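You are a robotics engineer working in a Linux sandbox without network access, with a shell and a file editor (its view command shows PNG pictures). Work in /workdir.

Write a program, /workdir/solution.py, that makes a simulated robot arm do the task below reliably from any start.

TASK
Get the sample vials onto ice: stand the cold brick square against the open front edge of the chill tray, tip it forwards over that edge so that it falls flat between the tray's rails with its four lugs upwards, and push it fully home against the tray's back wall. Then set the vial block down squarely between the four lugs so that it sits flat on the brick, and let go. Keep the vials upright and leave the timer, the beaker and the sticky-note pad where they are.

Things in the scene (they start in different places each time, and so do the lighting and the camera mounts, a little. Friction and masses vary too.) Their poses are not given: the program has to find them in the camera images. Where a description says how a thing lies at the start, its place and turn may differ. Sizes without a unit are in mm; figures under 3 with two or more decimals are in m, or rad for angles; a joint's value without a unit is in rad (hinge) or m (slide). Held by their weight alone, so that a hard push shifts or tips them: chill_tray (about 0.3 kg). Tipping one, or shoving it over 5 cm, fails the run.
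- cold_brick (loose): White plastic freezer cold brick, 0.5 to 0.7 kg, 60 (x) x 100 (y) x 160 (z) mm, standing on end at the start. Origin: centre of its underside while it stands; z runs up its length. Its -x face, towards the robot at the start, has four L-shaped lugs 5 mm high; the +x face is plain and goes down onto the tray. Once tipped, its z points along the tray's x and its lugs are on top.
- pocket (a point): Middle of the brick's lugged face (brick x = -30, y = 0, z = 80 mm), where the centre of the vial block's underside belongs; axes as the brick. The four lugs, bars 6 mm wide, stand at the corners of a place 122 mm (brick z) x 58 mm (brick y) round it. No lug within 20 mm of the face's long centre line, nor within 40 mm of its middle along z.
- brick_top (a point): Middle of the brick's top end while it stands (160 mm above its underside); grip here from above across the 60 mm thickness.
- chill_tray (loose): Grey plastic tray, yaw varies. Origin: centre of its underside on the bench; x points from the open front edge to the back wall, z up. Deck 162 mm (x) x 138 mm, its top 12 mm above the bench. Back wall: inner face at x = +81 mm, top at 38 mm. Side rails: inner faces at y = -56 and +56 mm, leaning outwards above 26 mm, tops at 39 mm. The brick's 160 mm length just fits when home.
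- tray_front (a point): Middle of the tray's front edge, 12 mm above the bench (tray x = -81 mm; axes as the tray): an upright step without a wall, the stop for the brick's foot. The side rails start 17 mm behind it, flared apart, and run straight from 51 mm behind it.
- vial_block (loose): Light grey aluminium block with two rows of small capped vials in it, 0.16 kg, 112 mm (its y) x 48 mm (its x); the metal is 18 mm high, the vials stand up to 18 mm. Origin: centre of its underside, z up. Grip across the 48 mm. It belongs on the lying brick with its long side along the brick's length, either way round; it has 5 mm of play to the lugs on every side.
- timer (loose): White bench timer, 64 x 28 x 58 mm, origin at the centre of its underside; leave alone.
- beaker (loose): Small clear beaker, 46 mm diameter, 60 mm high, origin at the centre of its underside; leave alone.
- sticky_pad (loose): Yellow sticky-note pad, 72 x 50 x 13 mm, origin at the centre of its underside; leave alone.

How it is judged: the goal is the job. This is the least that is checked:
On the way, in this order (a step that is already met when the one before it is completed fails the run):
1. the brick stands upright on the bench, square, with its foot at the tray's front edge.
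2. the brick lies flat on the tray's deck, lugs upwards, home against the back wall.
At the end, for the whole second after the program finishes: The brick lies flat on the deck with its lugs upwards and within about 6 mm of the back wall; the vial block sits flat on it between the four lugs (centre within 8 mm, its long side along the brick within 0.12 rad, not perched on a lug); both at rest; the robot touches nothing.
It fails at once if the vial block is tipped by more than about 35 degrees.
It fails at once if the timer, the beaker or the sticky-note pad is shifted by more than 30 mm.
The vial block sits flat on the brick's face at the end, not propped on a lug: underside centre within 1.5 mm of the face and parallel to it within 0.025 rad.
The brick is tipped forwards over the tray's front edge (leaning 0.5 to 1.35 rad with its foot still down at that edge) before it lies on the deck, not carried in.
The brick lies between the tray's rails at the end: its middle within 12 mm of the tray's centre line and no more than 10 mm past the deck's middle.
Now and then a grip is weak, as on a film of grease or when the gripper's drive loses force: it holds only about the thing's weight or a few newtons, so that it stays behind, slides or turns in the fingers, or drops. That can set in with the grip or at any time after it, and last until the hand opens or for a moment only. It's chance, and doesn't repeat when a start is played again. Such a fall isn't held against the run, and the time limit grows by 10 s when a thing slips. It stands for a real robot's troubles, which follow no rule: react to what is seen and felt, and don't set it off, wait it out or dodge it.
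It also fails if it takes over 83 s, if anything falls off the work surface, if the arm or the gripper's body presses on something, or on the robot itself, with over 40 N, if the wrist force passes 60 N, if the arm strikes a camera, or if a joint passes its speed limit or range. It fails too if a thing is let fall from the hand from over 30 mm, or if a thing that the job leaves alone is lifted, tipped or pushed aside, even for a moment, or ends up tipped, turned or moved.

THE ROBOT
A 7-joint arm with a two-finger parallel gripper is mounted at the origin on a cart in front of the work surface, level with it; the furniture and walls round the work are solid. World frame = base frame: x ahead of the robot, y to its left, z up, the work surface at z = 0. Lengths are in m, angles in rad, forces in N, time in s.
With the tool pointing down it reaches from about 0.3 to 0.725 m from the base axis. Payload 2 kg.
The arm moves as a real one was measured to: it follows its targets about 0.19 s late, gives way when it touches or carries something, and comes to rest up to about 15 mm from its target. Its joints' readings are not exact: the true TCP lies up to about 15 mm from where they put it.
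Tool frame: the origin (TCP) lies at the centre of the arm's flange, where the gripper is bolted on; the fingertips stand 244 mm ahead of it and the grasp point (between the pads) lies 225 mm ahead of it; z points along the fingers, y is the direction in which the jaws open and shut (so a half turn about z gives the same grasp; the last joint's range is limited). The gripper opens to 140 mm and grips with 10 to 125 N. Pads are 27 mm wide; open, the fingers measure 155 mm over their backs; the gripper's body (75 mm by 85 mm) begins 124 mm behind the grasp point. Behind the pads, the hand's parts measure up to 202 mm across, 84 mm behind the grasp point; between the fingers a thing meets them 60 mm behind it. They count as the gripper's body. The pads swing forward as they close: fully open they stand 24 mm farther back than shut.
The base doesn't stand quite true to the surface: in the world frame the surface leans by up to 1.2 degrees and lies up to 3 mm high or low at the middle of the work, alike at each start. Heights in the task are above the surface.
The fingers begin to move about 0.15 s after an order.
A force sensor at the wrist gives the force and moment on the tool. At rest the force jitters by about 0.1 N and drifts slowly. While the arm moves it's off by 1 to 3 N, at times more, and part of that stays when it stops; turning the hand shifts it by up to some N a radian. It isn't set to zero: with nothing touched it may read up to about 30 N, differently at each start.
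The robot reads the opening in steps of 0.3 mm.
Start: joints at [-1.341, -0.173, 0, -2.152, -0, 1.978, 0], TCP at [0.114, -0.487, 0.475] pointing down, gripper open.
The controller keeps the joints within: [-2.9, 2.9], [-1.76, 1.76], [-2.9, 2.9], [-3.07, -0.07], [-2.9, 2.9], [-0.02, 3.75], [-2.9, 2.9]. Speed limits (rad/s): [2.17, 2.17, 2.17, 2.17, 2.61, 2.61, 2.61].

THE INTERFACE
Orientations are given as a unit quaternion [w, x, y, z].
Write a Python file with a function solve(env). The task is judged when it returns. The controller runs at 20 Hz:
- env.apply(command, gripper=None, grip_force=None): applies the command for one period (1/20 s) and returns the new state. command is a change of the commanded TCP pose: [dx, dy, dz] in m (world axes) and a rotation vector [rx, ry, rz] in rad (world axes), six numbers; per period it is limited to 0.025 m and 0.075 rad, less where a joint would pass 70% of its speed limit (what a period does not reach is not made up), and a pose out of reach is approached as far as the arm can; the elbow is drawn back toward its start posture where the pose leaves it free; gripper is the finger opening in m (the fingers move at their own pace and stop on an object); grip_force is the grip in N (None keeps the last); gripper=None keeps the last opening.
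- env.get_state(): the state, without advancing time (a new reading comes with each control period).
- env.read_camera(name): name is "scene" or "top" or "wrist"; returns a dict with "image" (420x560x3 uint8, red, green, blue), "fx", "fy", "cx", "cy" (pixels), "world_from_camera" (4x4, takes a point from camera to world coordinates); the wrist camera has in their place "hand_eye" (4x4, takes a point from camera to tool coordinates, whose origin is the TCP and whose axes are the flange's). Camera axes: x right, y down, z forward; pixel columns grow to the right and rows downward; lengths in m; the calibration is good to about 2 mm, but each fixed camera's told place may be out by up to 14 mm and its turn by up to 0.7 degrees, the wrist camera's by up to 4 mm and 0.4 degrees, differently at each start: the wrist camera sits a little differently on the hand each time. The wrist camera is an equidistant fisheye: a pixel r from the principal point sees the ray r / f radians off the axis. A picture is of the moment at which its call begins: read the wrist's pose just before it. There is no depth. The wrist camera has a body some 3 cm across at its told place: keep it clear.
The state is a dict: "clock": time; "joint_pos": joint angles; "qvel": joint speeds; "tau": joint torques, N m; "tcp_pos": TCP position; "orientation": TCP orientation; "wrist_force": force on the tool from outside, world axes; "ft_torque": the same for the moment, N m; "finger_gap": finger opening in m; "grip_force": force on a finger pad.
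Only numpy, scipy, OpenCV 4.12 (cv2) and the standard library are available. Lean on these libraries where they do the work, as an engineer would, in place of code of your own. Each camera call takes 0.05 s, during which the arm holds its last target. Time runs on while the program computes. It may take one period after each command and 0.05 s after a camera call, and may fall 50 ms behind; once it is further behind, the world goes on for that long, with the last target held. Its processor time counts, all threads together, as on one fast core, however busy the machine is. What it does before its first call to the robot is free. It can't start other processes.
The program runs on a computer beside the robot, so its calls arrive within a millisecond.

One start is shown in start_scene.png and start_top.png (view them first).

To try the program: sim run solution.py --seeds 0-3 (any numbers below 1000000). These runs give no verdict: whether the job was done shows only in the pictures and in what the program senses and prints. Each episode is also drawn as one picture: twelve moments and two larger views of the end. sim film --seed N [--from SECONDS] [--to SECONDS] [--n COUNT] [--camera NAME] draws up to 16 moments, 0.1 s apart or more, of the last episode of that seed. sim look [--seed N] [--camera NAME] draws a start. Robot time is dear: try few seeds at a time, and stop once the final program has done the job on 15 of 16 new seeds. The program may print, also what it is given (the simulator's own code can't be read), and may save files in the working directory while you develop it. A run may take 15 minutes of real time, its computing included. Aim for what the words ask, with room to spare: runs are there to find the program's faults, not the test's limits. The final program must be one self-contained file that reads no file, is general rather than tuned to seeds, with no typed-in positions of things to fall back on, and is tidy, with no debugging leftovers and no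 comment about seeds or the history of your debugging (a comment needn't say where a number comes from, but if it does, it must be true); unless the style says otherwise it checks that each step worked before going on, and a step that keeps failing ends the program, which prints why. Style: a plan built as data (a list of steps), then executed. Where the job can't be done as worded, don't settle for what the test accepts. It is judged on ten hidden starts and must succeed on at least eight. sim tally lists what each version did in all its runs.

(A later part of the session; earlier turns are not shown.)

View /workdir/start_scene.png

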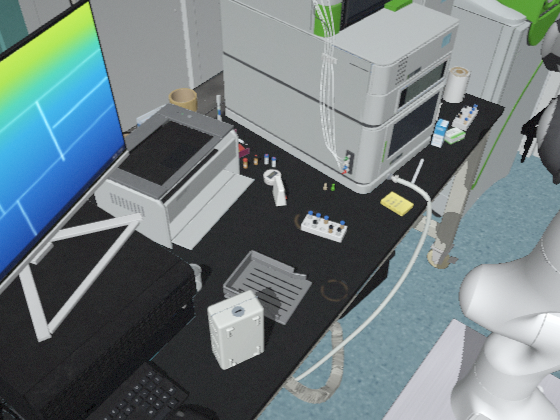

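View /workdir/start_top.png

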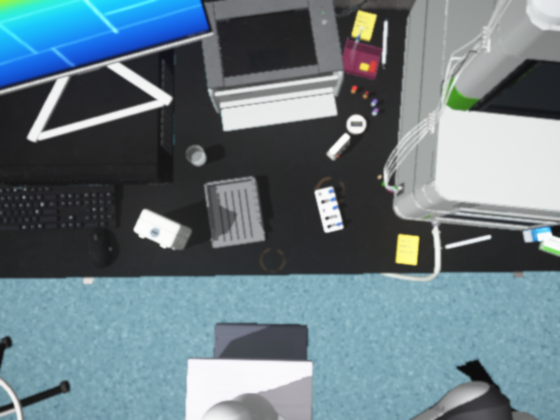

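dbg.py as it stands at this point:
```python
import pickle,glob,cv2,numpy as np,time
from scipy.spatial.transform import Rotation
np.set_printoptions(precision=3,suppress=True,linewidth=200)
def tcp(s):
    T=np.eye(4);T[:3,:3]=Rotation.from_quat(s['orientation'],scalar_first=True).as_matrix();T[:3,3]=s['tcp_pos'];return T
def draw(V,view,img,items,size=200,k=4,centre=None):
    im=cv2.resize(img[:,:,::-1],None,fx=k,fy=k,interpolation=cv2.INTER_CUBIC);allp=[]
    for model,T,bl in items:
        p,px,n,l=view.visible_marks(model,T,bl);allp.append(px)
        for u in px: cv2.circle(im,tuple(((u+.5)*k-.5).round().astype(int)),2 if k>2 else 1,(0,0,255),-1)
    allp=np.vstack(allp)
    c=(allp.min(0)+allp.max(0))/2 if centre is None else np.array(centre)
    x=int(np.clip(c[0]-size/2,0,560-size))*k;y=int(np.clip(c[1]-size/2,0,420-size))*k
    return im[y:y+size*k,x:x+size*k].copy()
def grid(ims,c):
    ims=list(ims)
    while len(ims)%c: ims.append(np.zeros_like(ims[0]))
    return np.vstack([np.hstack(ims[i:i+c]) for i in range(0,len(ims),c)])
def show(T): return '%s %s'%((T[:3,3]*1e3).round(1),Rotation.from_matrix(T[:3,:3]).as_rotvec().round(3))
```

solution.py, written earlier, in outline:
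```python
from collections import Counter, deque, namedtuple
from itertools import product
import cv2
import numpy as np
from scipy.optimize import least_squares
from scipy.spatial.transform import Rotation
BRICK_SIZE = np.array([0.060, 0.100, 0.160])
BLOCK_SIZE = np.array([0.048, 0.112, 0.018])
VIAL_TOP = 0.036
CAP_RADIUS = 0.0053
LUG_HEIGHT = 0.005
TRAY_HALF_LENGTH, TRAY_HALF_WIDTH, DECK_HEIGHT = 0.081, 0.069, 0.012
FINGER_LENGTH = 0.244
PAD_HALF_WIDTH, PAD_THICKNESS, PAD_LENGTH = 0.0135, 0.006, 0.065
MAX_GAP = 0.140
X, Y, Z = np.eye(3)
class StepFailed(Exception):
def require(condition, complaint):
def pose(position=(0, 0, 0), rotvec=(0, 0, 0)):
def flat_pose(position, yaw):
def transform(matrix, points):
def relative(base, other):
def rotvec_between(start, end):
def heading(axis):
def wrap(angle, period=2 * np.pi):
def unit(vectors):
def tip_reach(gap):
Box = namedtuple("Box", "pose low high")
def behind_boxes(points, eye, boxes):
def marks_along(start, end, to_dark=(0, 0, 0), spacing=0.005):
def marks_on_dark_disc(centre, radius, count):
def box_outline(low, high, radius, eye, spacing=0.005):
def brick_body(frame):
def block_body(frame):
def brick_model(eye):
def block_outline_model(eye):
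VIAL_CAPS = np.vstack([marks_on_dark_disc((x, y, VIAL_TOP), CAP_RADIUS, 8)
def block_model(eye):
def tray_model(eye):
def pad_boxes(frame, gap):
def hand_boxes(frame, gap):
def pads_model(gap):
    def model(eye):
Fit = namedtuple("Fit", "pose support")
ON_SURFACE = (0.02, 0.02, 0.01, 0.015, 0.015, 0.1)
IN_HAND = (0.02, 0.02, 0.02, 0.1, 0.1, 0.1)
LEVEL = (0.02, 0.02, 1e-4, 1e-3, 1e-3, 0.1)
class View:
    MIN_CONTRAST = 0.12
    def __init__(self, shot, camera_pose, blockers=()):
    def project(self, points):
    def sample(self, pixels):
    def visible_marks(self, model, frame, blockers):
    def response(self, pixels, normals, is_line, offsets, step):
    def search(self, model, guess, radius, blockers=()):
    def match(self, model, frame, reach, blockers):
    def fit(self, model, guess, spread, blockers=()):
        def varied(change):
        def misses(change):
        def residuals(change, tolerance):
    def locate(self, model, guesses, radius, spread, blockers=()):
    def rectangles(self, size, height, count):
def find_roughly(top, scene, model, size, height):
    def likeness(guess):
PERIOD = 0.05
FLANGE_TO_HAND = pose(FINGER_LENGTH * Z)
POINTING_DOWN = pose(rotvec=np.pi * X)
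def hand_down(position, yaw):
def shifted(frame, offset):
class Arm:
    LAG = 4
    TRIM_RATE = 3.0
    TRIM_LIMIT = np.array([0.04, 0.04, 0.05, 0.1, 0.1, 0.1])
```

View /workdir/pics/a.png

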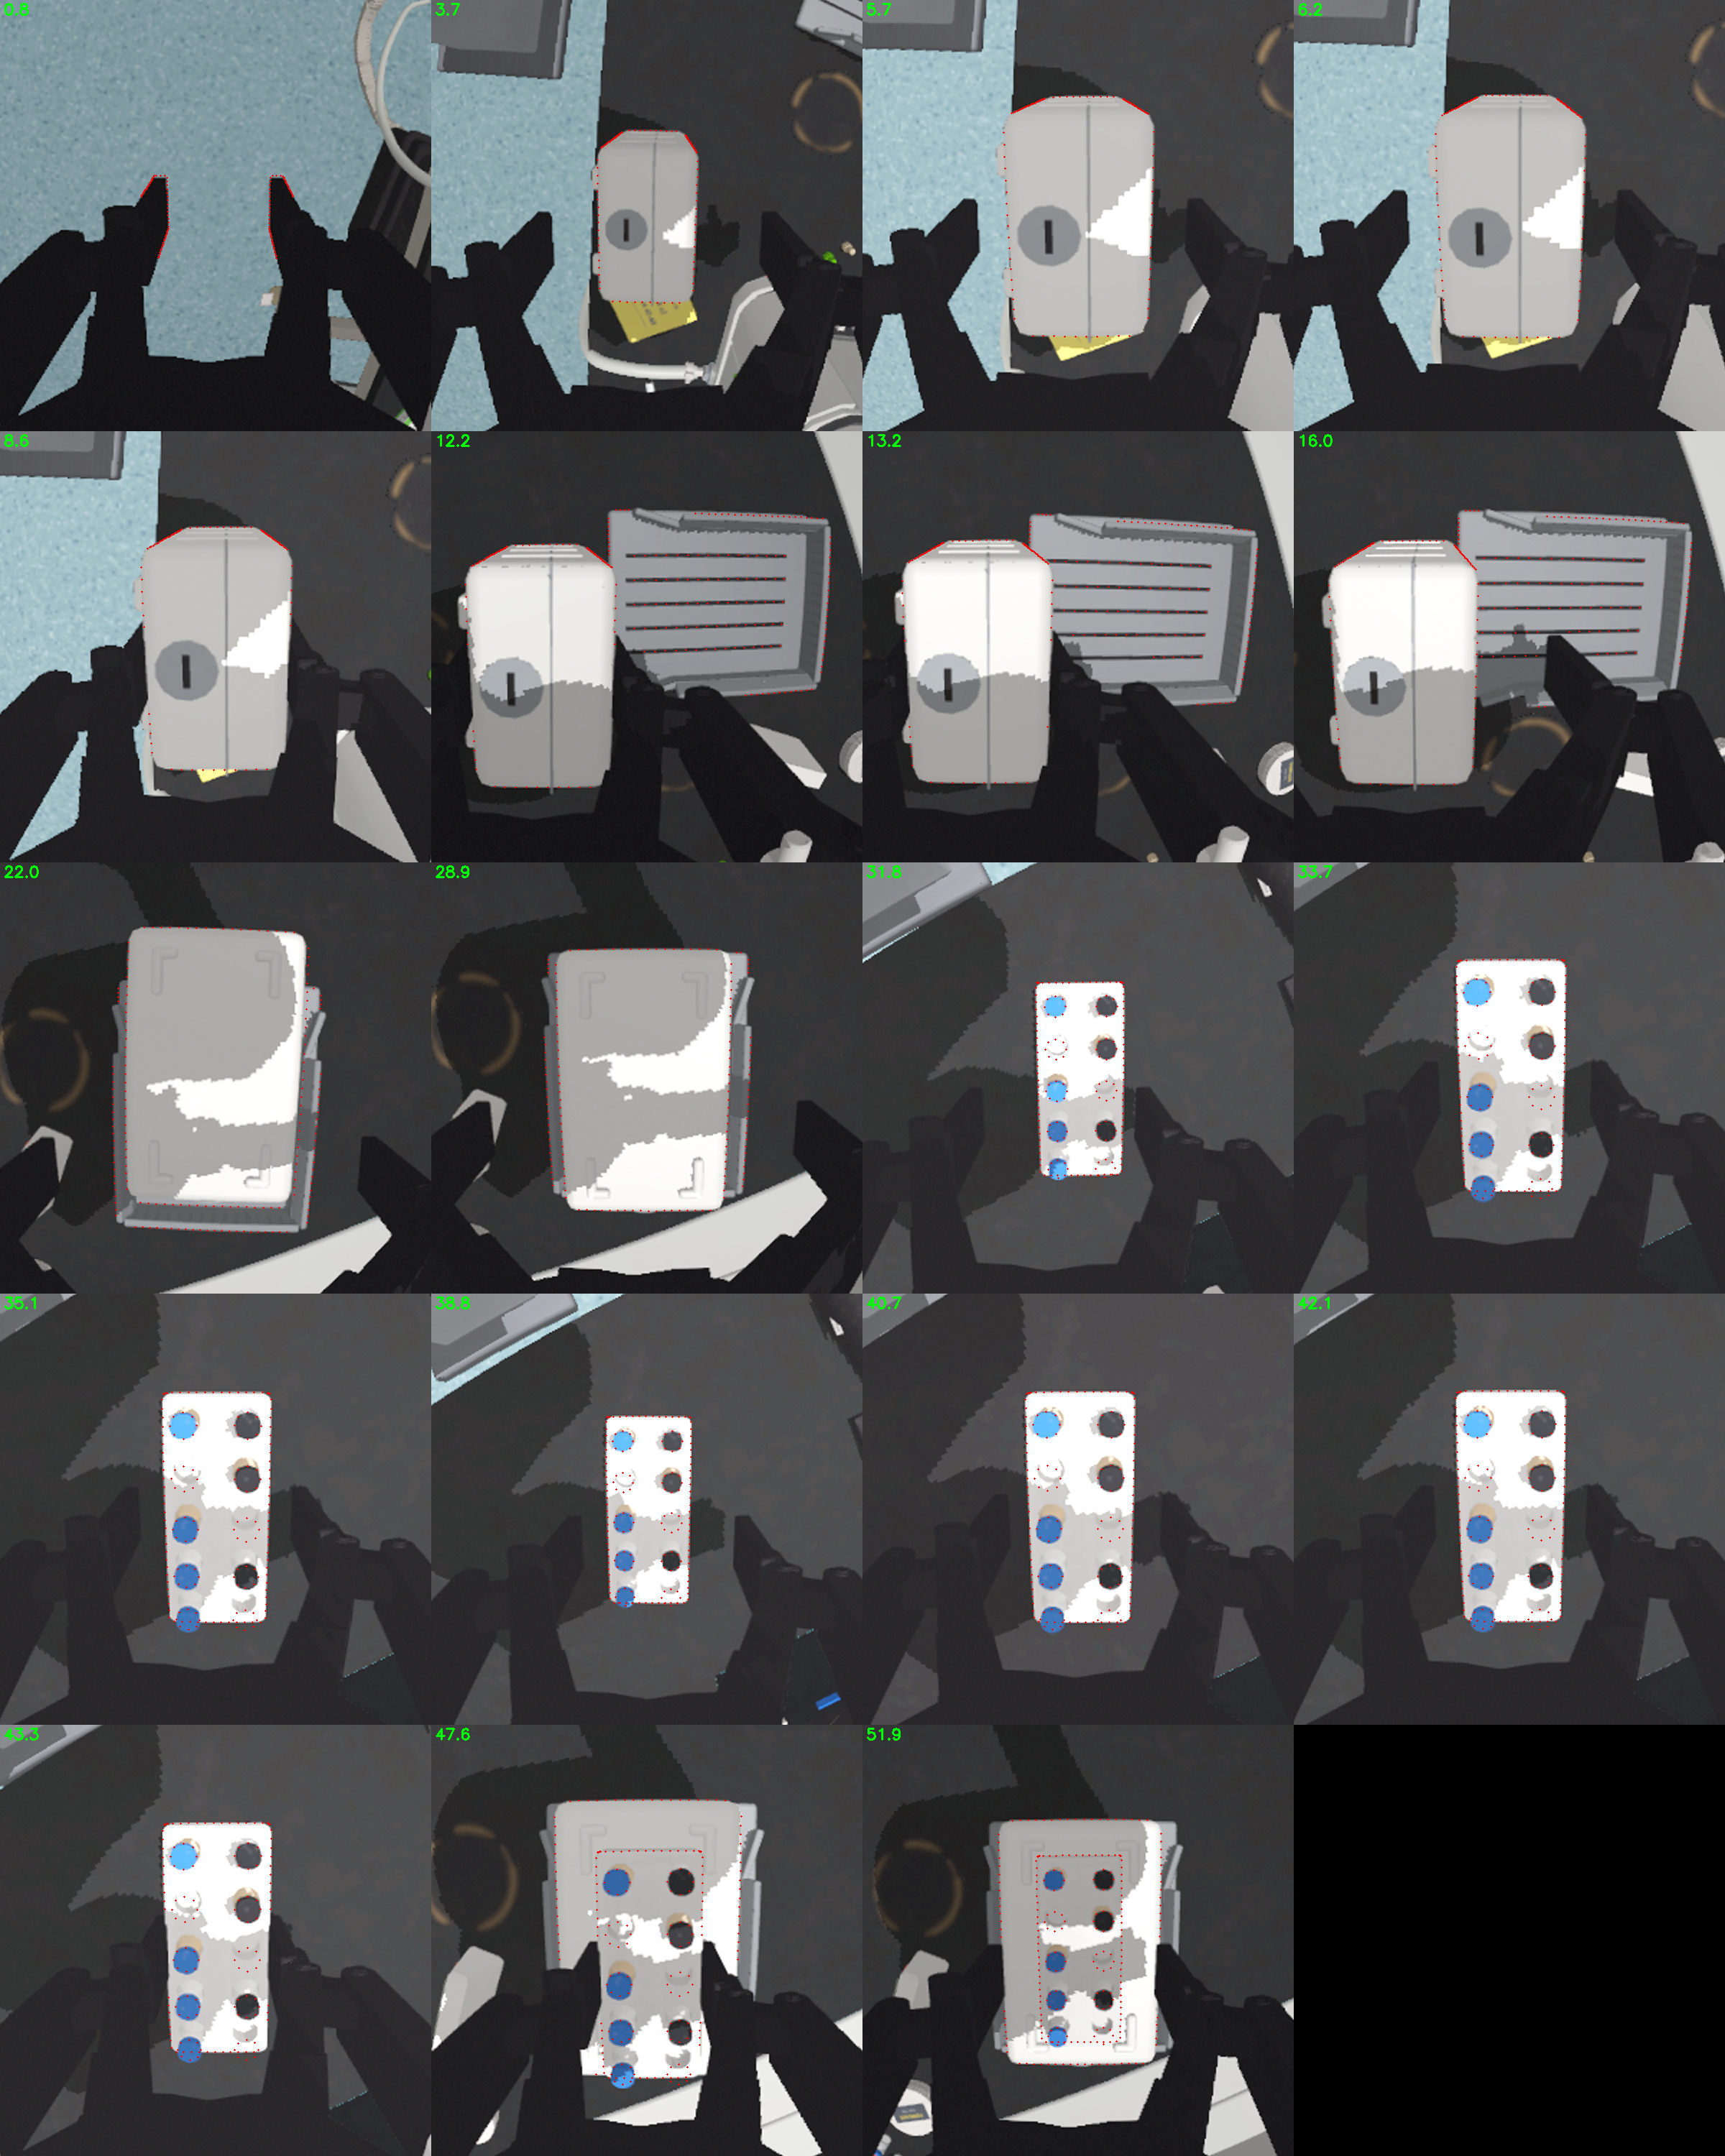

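```bash
cd /workdir; sim film --seed 0 --from 16.5 --to 19.6 --n 16 --camera scene; cat > plot.py <<'E'
from dbg import *
import sys,solution as V
R=pickle.load(open(sys.argv[1],'rb'));t0,t1=float(sys.argv[2]),float(sys.argv[3])
K=R['ticks'];t=np.array([k[0]['clock'] for k in K])
H=[tcp(k[0])@V.FLANGE_TO_HAND for k in K];W=[k[1] for k in K]
E=np.array([np.r_[(H[i]-W[max(i-3,0)])[:3,3],V.rotvec_between(W[max(i-3,0)],H[i])] for i in range(len(K))])*1e3
F=np.array([k[0]['wrist_force'] for k in K]);F-=F[0]
rows=[('pos err',E[:,:3],10),('rot err',E[:,3:],50),('trim',np.array([k[2][:3] for k in K])*1e3,30),('trim rot',np.array([k[2][3:] for k in K])*1e3,100),('force',F,15),('gap/grip',np.array([[k[0]['finger_gap']*1e3-70,k[0]['grip_force']-70,h[2,3]*500-70] for k,h in zip(K,H)]),75)]
im=np.full((220*len(rows),1800,3),255,'u1');m=(t>=t0)&(t<=t1);x=(t[m]-t0)/(t1-t0)*1800
for s in range(int(t0),int(t1)+1):
    u=int((s-t0)/(t1-t0)*1800);cv2.line(im,(u,0),(u,9999),(225,)*3);cv2.putText(im,str(s),(u,12),0,.4,(0,0,0))
for r,(n,D,sc) in enumerate(rows):
    y0=220*r+110
    for q in(-1,-.5,0,.5,1): cv2.line(im,(0,int(y0+q*100)),(1800,int(y0+q*100)),(200,)*3)
    cv2.putText(im,'%s +-%g'%(n,sc),(5,y0-85),0,.6,(0,0,0))
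    for c,col in enumerate(((0,0,255),(0,160,0),(255,0,0))): cv2.polylines(im,[np.c_[x,y0-np.clip(D[m,c]/sc,-1.1,1.1)*100].astype('i4')],False,col,1,cv2.LINE_AA)
cv2.imwrite('pics/b.png',im)
E
f=$(ls -t data/run*.pkl|head -1); python3 plot.py $f 0 52; ls -t pics | head -3
```

View /workdir/pics/b.png

```text
picture: /workdir/pics/part_0_0.png
b.png
part_0_0.png
a.png
```

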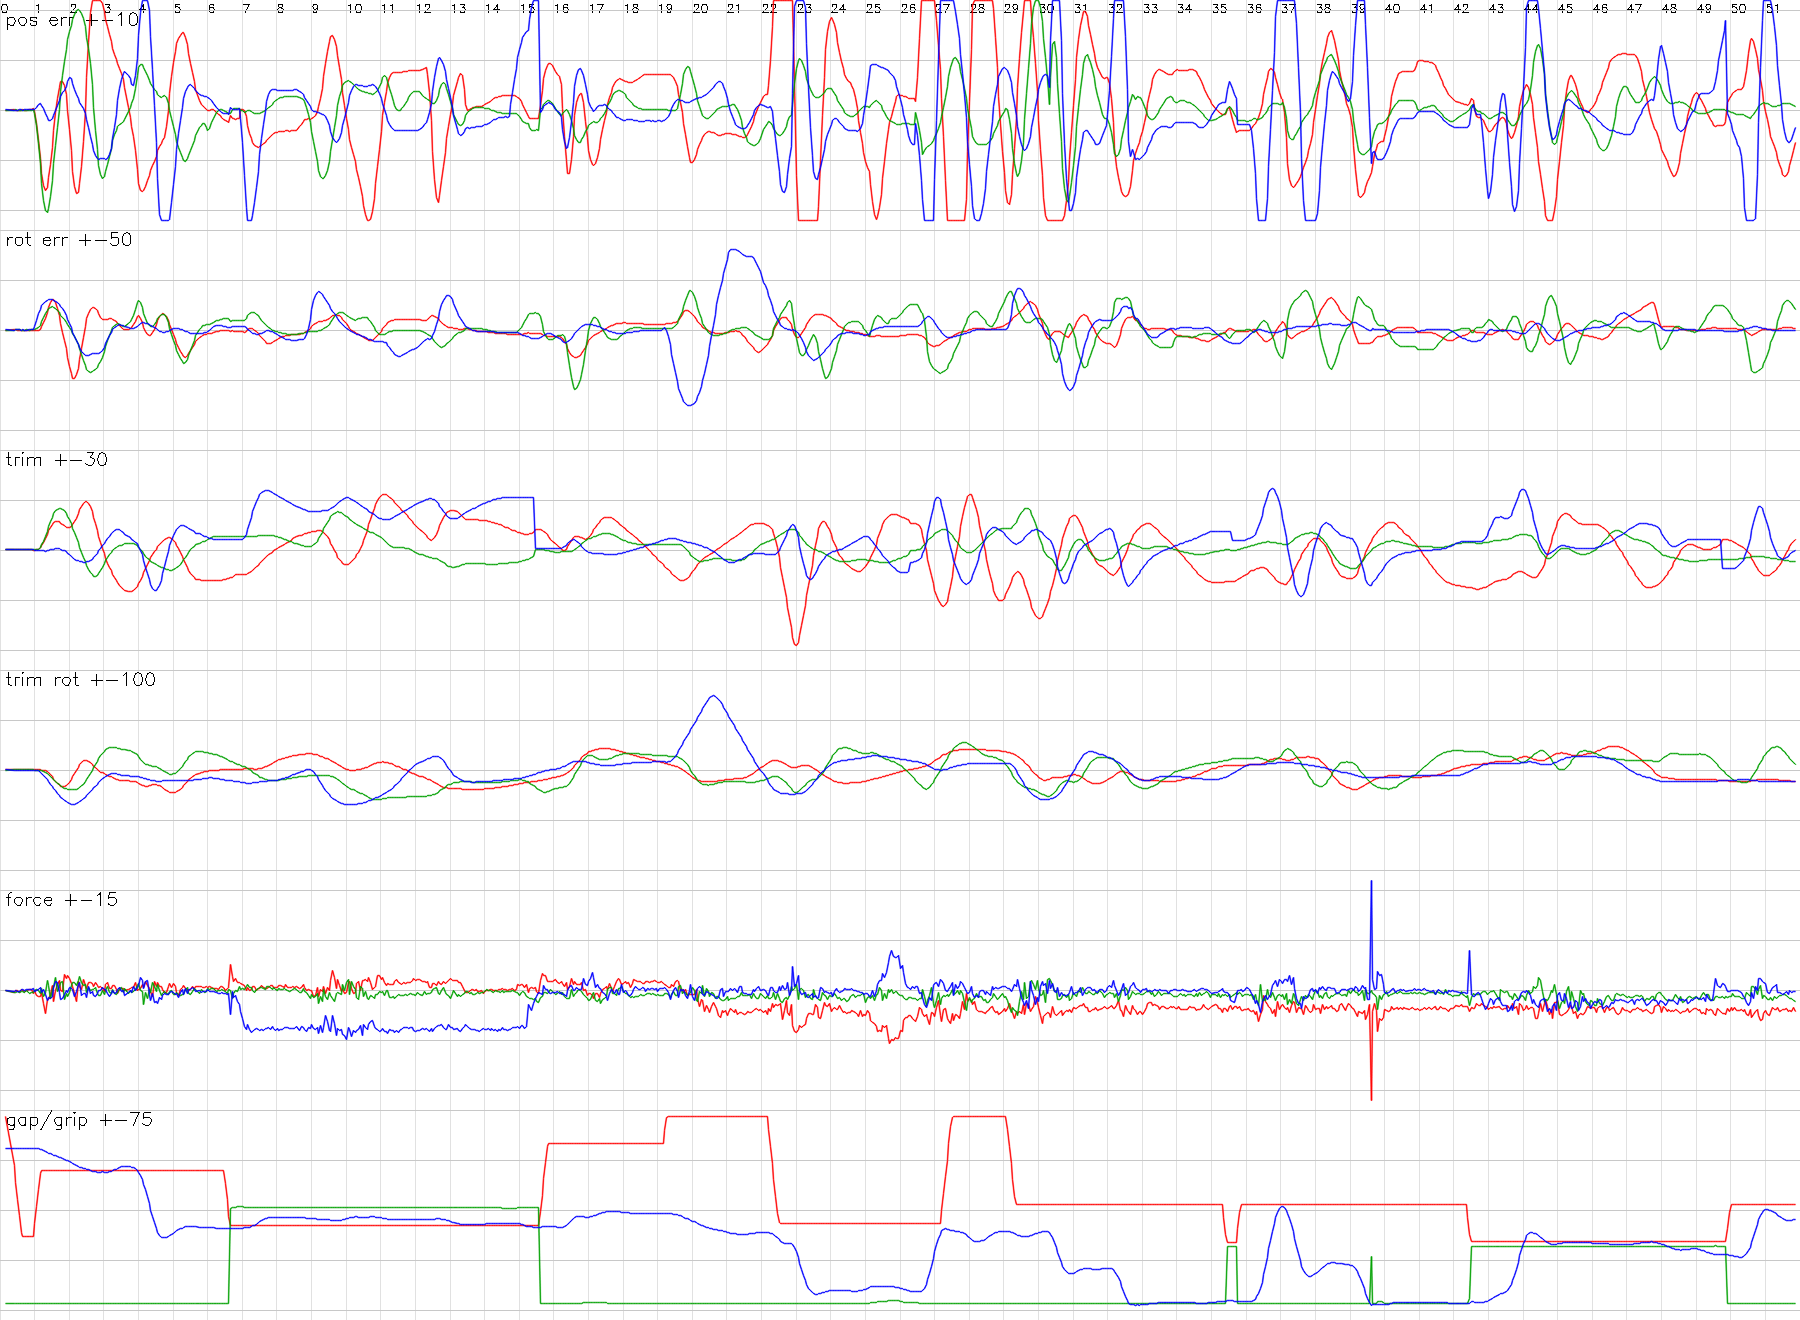

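View /workdir/pics/part_0_0.png

```bash
cd /workdir; cat > kin.py <<'E'
import numpy as np
from scipy.spatial.transform import Rotation as Rot
DH=[(0,.333,0),(0,0,-np.pi/2),(0,.316,np.pi/2),(.0825,0,np.pi/2),(-.0825,.384,-np.pi/2),(0,0,np.pi/2),(.088,.107,np.pi/2)]
def fk(q):
    T=np.eye(4);ax=[];o=[]
    for (a,d,al),t in zip(DH,q):
        c,s,ca,sa=np.cos(t),np.sin(t),np.cos(al),np.sin(al)
        T=T@np.array([[c,-s,0,a],[s*ca,c*ca,-sa,-sa*d],[s*sa,c*sa,ca,ca*d],[0,0,0,1]]);ax.append(T[:3,2]);o.append(T[:3,3])
    ax=np.array(ax);o=np.array(o)
    return T,np.vstack([np.cross(ax,T[:3,3]-o).T,ax.T])
def err(A,B): return np.r_[B[:3,3]-A[:3,3],Rot.from_matrix(B[:3,:3]@A[:3,:3].T).as_rotvec()]
E
cat > id.py <<'E'
from dbg import *
from kin import *
import solution as V
R=pickle.load(open(sorted(glob.glob('data/run_*.pkl'))[0],'rb'));K=R['ticks']
s=K[300][0];print(err(fk(s['joint_pos'])[0],tcp(s)))
t=np.array([k[0]['clock'] for k in K]);q=np.array([k[0]['joint_pos'] for k in K]);qd=np.array([k[0]['qvel'] for k in K]);tau=np.array([k[0]['tau'] for k in K])
dq=[]
for s,w,tr in K:
    T=V.pose(w[:3,3]+tr[:3],tr[3:]);T[:3,:3]=T[:3,:3]@w[:3,:3];T=T@np.linalg.inv(V.FLANGE_TO_HAND)
    x=s['joint_pos'].copy()
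    for i in range(3):
        A,J=fk(x);x+=np.linalg.pinv(J)@err(A,T)
    dq.append(x-s['joint_pos'])
dq=np.array(dq)
im=np.full((7*200,1800,3),255,'u1');t0,t1=28,52;m=(t>t0)&(t<t1);x=(t[m]-t0)/(t1-t0)*1800
for j in range(7):
    y0=200*j+100
    for k in(-2,-1,0,1,2): cv2.line(im,(0,y0+k*33),(1800,y0+k*33),(210,)*3)
    for D,sc,col in((dq[:,j],.03,(0,0,255)),(qd[:,j],.15,(255,0,0))): cv2.polylines(im,[np.c_[x,y0-np.clip(D[m]/sc,-1,1)*99].astype('i4')],False,col,1,cv2.LINE_AA)
cv2.imwrite('pics/b.png',im)
np.savez('data/id.npz',t=t,q=q,qd=qd,dq=dq,tau=tau)
E
python3 id.py
```

View /workdir/pics/b.png

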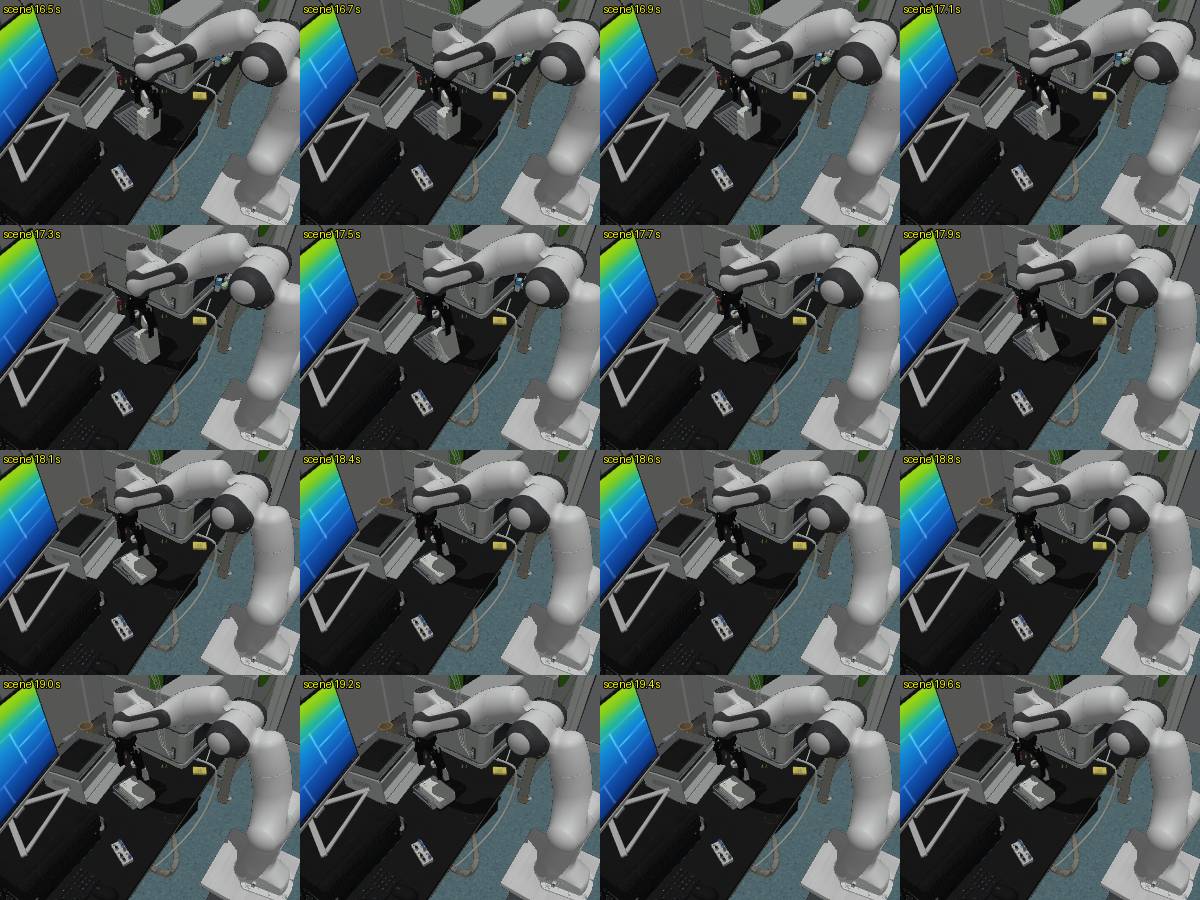

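```text
[-0.  0.  0.  0. -0. -0.]
```

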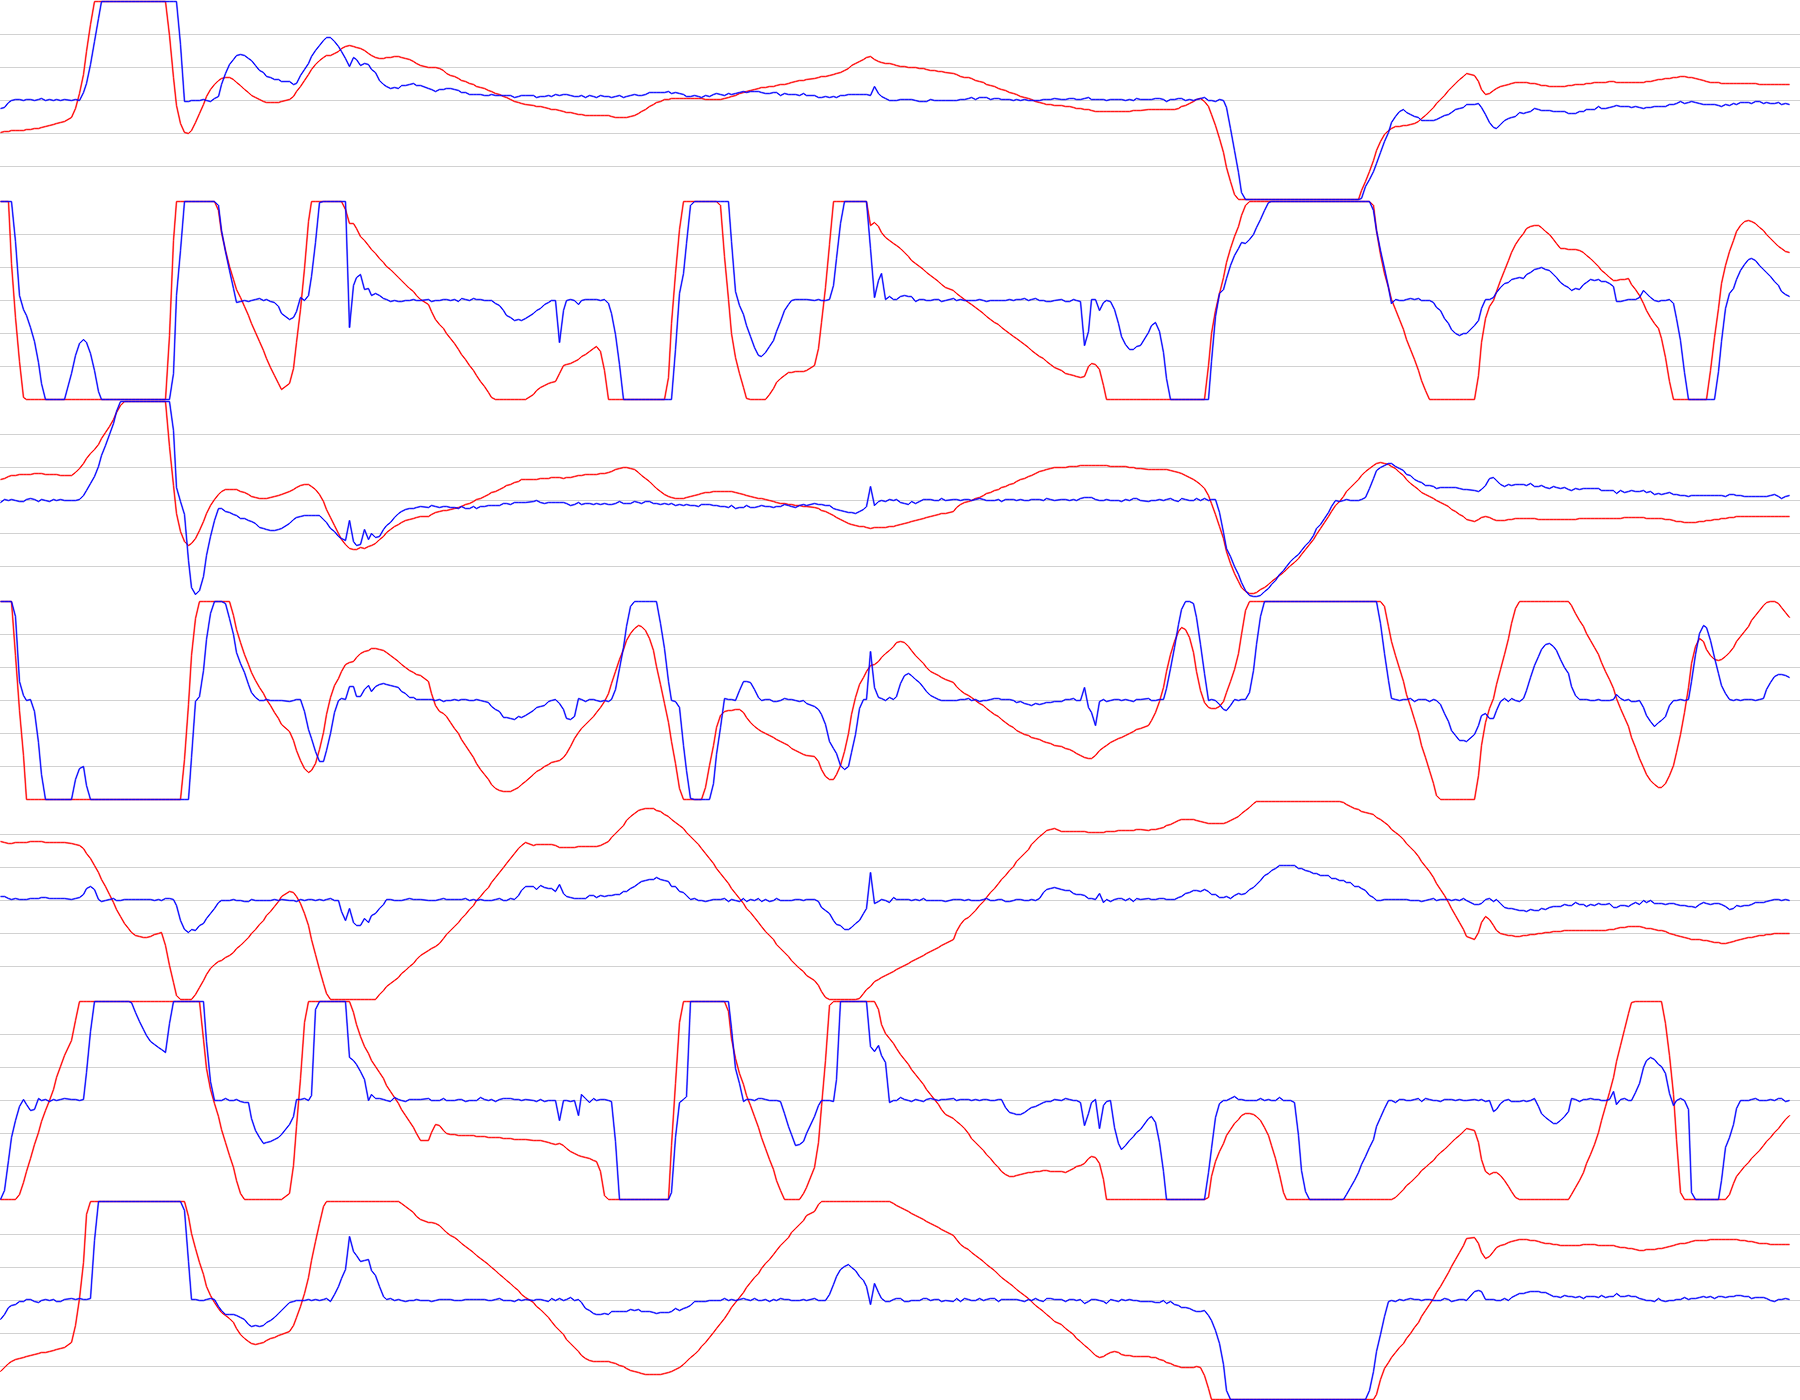

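```bash
cd /workdir; cat > id2.py <<'E'
from kin import *
np.set_printoptions(precision=2,suppress=True,linewidth=200)
d=np.load('data/id.npz');t,q,qd,dq,tau=(d[k] for k in('t','q','qd','dq','tau'))
def frames(q):
    T=np.eye(4);out=[]
    for (a,d,al),t in zip(DH,q):
        c,s,ca,sa=np.cos(t),np.sin(t),np.cos(al),np.sin(al)
        T=T@np.array([[c,-s,0,a],[s*ca,c*ca,-sa,-sa*d],[s*sa,c*sa,ca,ca*d],[0,0,0,1]]);out.append(T)
    return out
qc=q+dq
ok=[i for i in range(5,len(t)-2) if (t[i]<6.4 or 19<t[i]<24.5 or 27<t[i]<32.4 or 33<t[i]<35.2 or 36<t[i]<39.4 or 40.2<t[i]<42.2) and t[i+1]-t[i-3]<.21]
for delay in(0,.25,.5,.75,1,1.5,2):
    A=[];b=[]
    for i in ok:
        F=frames(q[i]);J=fk(q[i])[1];G=np.zeros((7,28))
        for l in range(7):
            for j in range(l+1):
                z=F[j][:3,2];G[j,4*l]=np.cross(z,F[l][:3,3]-F[j][:3,3])[2]
                for c in range(3): G[j,4*l+1+c]=np.cross(z,F[l][:3,c])[2]
        k=int(delay);f=delay-k;e=(1-f)*qc[i-k]+f*qc[i-k-1]-q[i];v=qd[i]
        A.append(np.c_[G,np.diag(e),J[:3].T@J[:3]@e,J[3:].T@J[3:]@e,-np.diag(v),-J[:3].T@J[:3]@v,-J[3:].T@J[3:]@v]);b.append(tau[i])
    A=np.array(A);b=np.array(b);x=np.linalg.lstsq(A.reshape(-1,46),b.ravel(),rcond=1e-8)[0];r=A@x-b
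    print(delay,r.std(0),x[28:37],x[37:])
    if delay==1:
        u=b-A[:,:,:28]@x[:28];v=qd[ok];a=(qd[np.array(ok)+1]-qd[np.array(ok)-1])/.1
        for j in range(7):
            m=np.abs(v[:,j])>.01;c=np.linalg.lstsq(np.c_[np.sign(v[m,j]),v[m,j],np.ones(m.sum()),a[m]],u[m,j],rcond=None)[0];print('   j',j+1,c)
E
python3 id2.py
```

```text
0 [0.45 0.41 0.46 0.36 0.17 0.19 0.13] [ 10.37  15.59 -30.17   8.7   36.03  18.5    6.27 273.42  11.21] [-1.08  2.95 -8.05  1.67  5.52  2.12  1.3  43.17  1.81]
0.25 [0.43 0.37 0.46 0.32 0.16 0.16 0.12] [ 10.32  16.39 -29.63  10.17  36.09  20.05   6.89 300.86  11.86] [-1.38  3.29 -7.8   2.04  5.25  2.27  1.36 44.69  1.79]
0.5 [0.4  0.33 0.46 0.28 0.16 0.13 0.1 ] [ 10.33  17.23 -28.74  11.99  36.06  21.69   7.47 332.89  12.49] [-1.72  3.68 -7.57  2.47  4.92  2.39  1.39 46.35  1.75]
0.75 [0.38 0.28 0.47 0.23 0.15 0.09 0.09] [ 10.47  18.13 -27.54  14.22  35.9   23.33   7.95 370.11  13.11] [-2.08  4.13 -7.38  2.98  4.55  2.48  1.4  48.07  1.7 ]
1 [0.35 0.24 0.47 0.18 0.15 0.06 0.08] [ 10.86  19.13 -26.16  16.91  35.62  24.87   8.25 412.65  13.73] [-2.48  4.66 -7.27  3.55  4.14  2.5   1.36 49.71  1.62]
   j 1 [ 0.77  0.05 -0.11  2.05  0.07  1.01 -0.19 -0.3  -0.11 -0.02]
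   j 2 [ 1.    0.4  -0.5  -0.39  2.04  0.01 -0.83 -0.07 -0.04  0.12]
   j 3 [ 0.76 -1.02  0.11  1.79 -0.1   1.27 -0.05 -0.44 -0.01 -0.07]
   j 4 [ 0.77  0.16 -0.01  0.1  -0.99 -0.12  1.15  0.15  0.15 -0.06]
   j 5 [ 0.89 -0.12 -0.06 -0.06  0.02  0.03  0.01  0.2  -0.01  0.01]
   j 6 [ 0.79  0.07 -0.09  0.01 -0.24 -0.04  0.26  0.04  0.17 -0.01]
   j 7 [ 0.35  0.04 -0.01 -0.02  0.   -0.02  0.    0.    0.    0.05]
1.5 [0.32 0.21 0.5  0.16 0.16 0.07 0.07] [ 10.89  21.95 -23.91  22.1   34.59  26.54   7.98 493.31  15.39] [-3.27  5.73 -7.08  4.41  3.13  2.15  1.15 49.01  1.49]
2 [0.35 0.33 0.56 0.32 0.17 0.14 0.09] [ 12.1   24.79 -22.64  26.5   32.8   26.32   6.86 576.69  17.64] [-4.16  6.85 -7.25  4.85  2.04  1.44  0.87 44.97  1.33]
```

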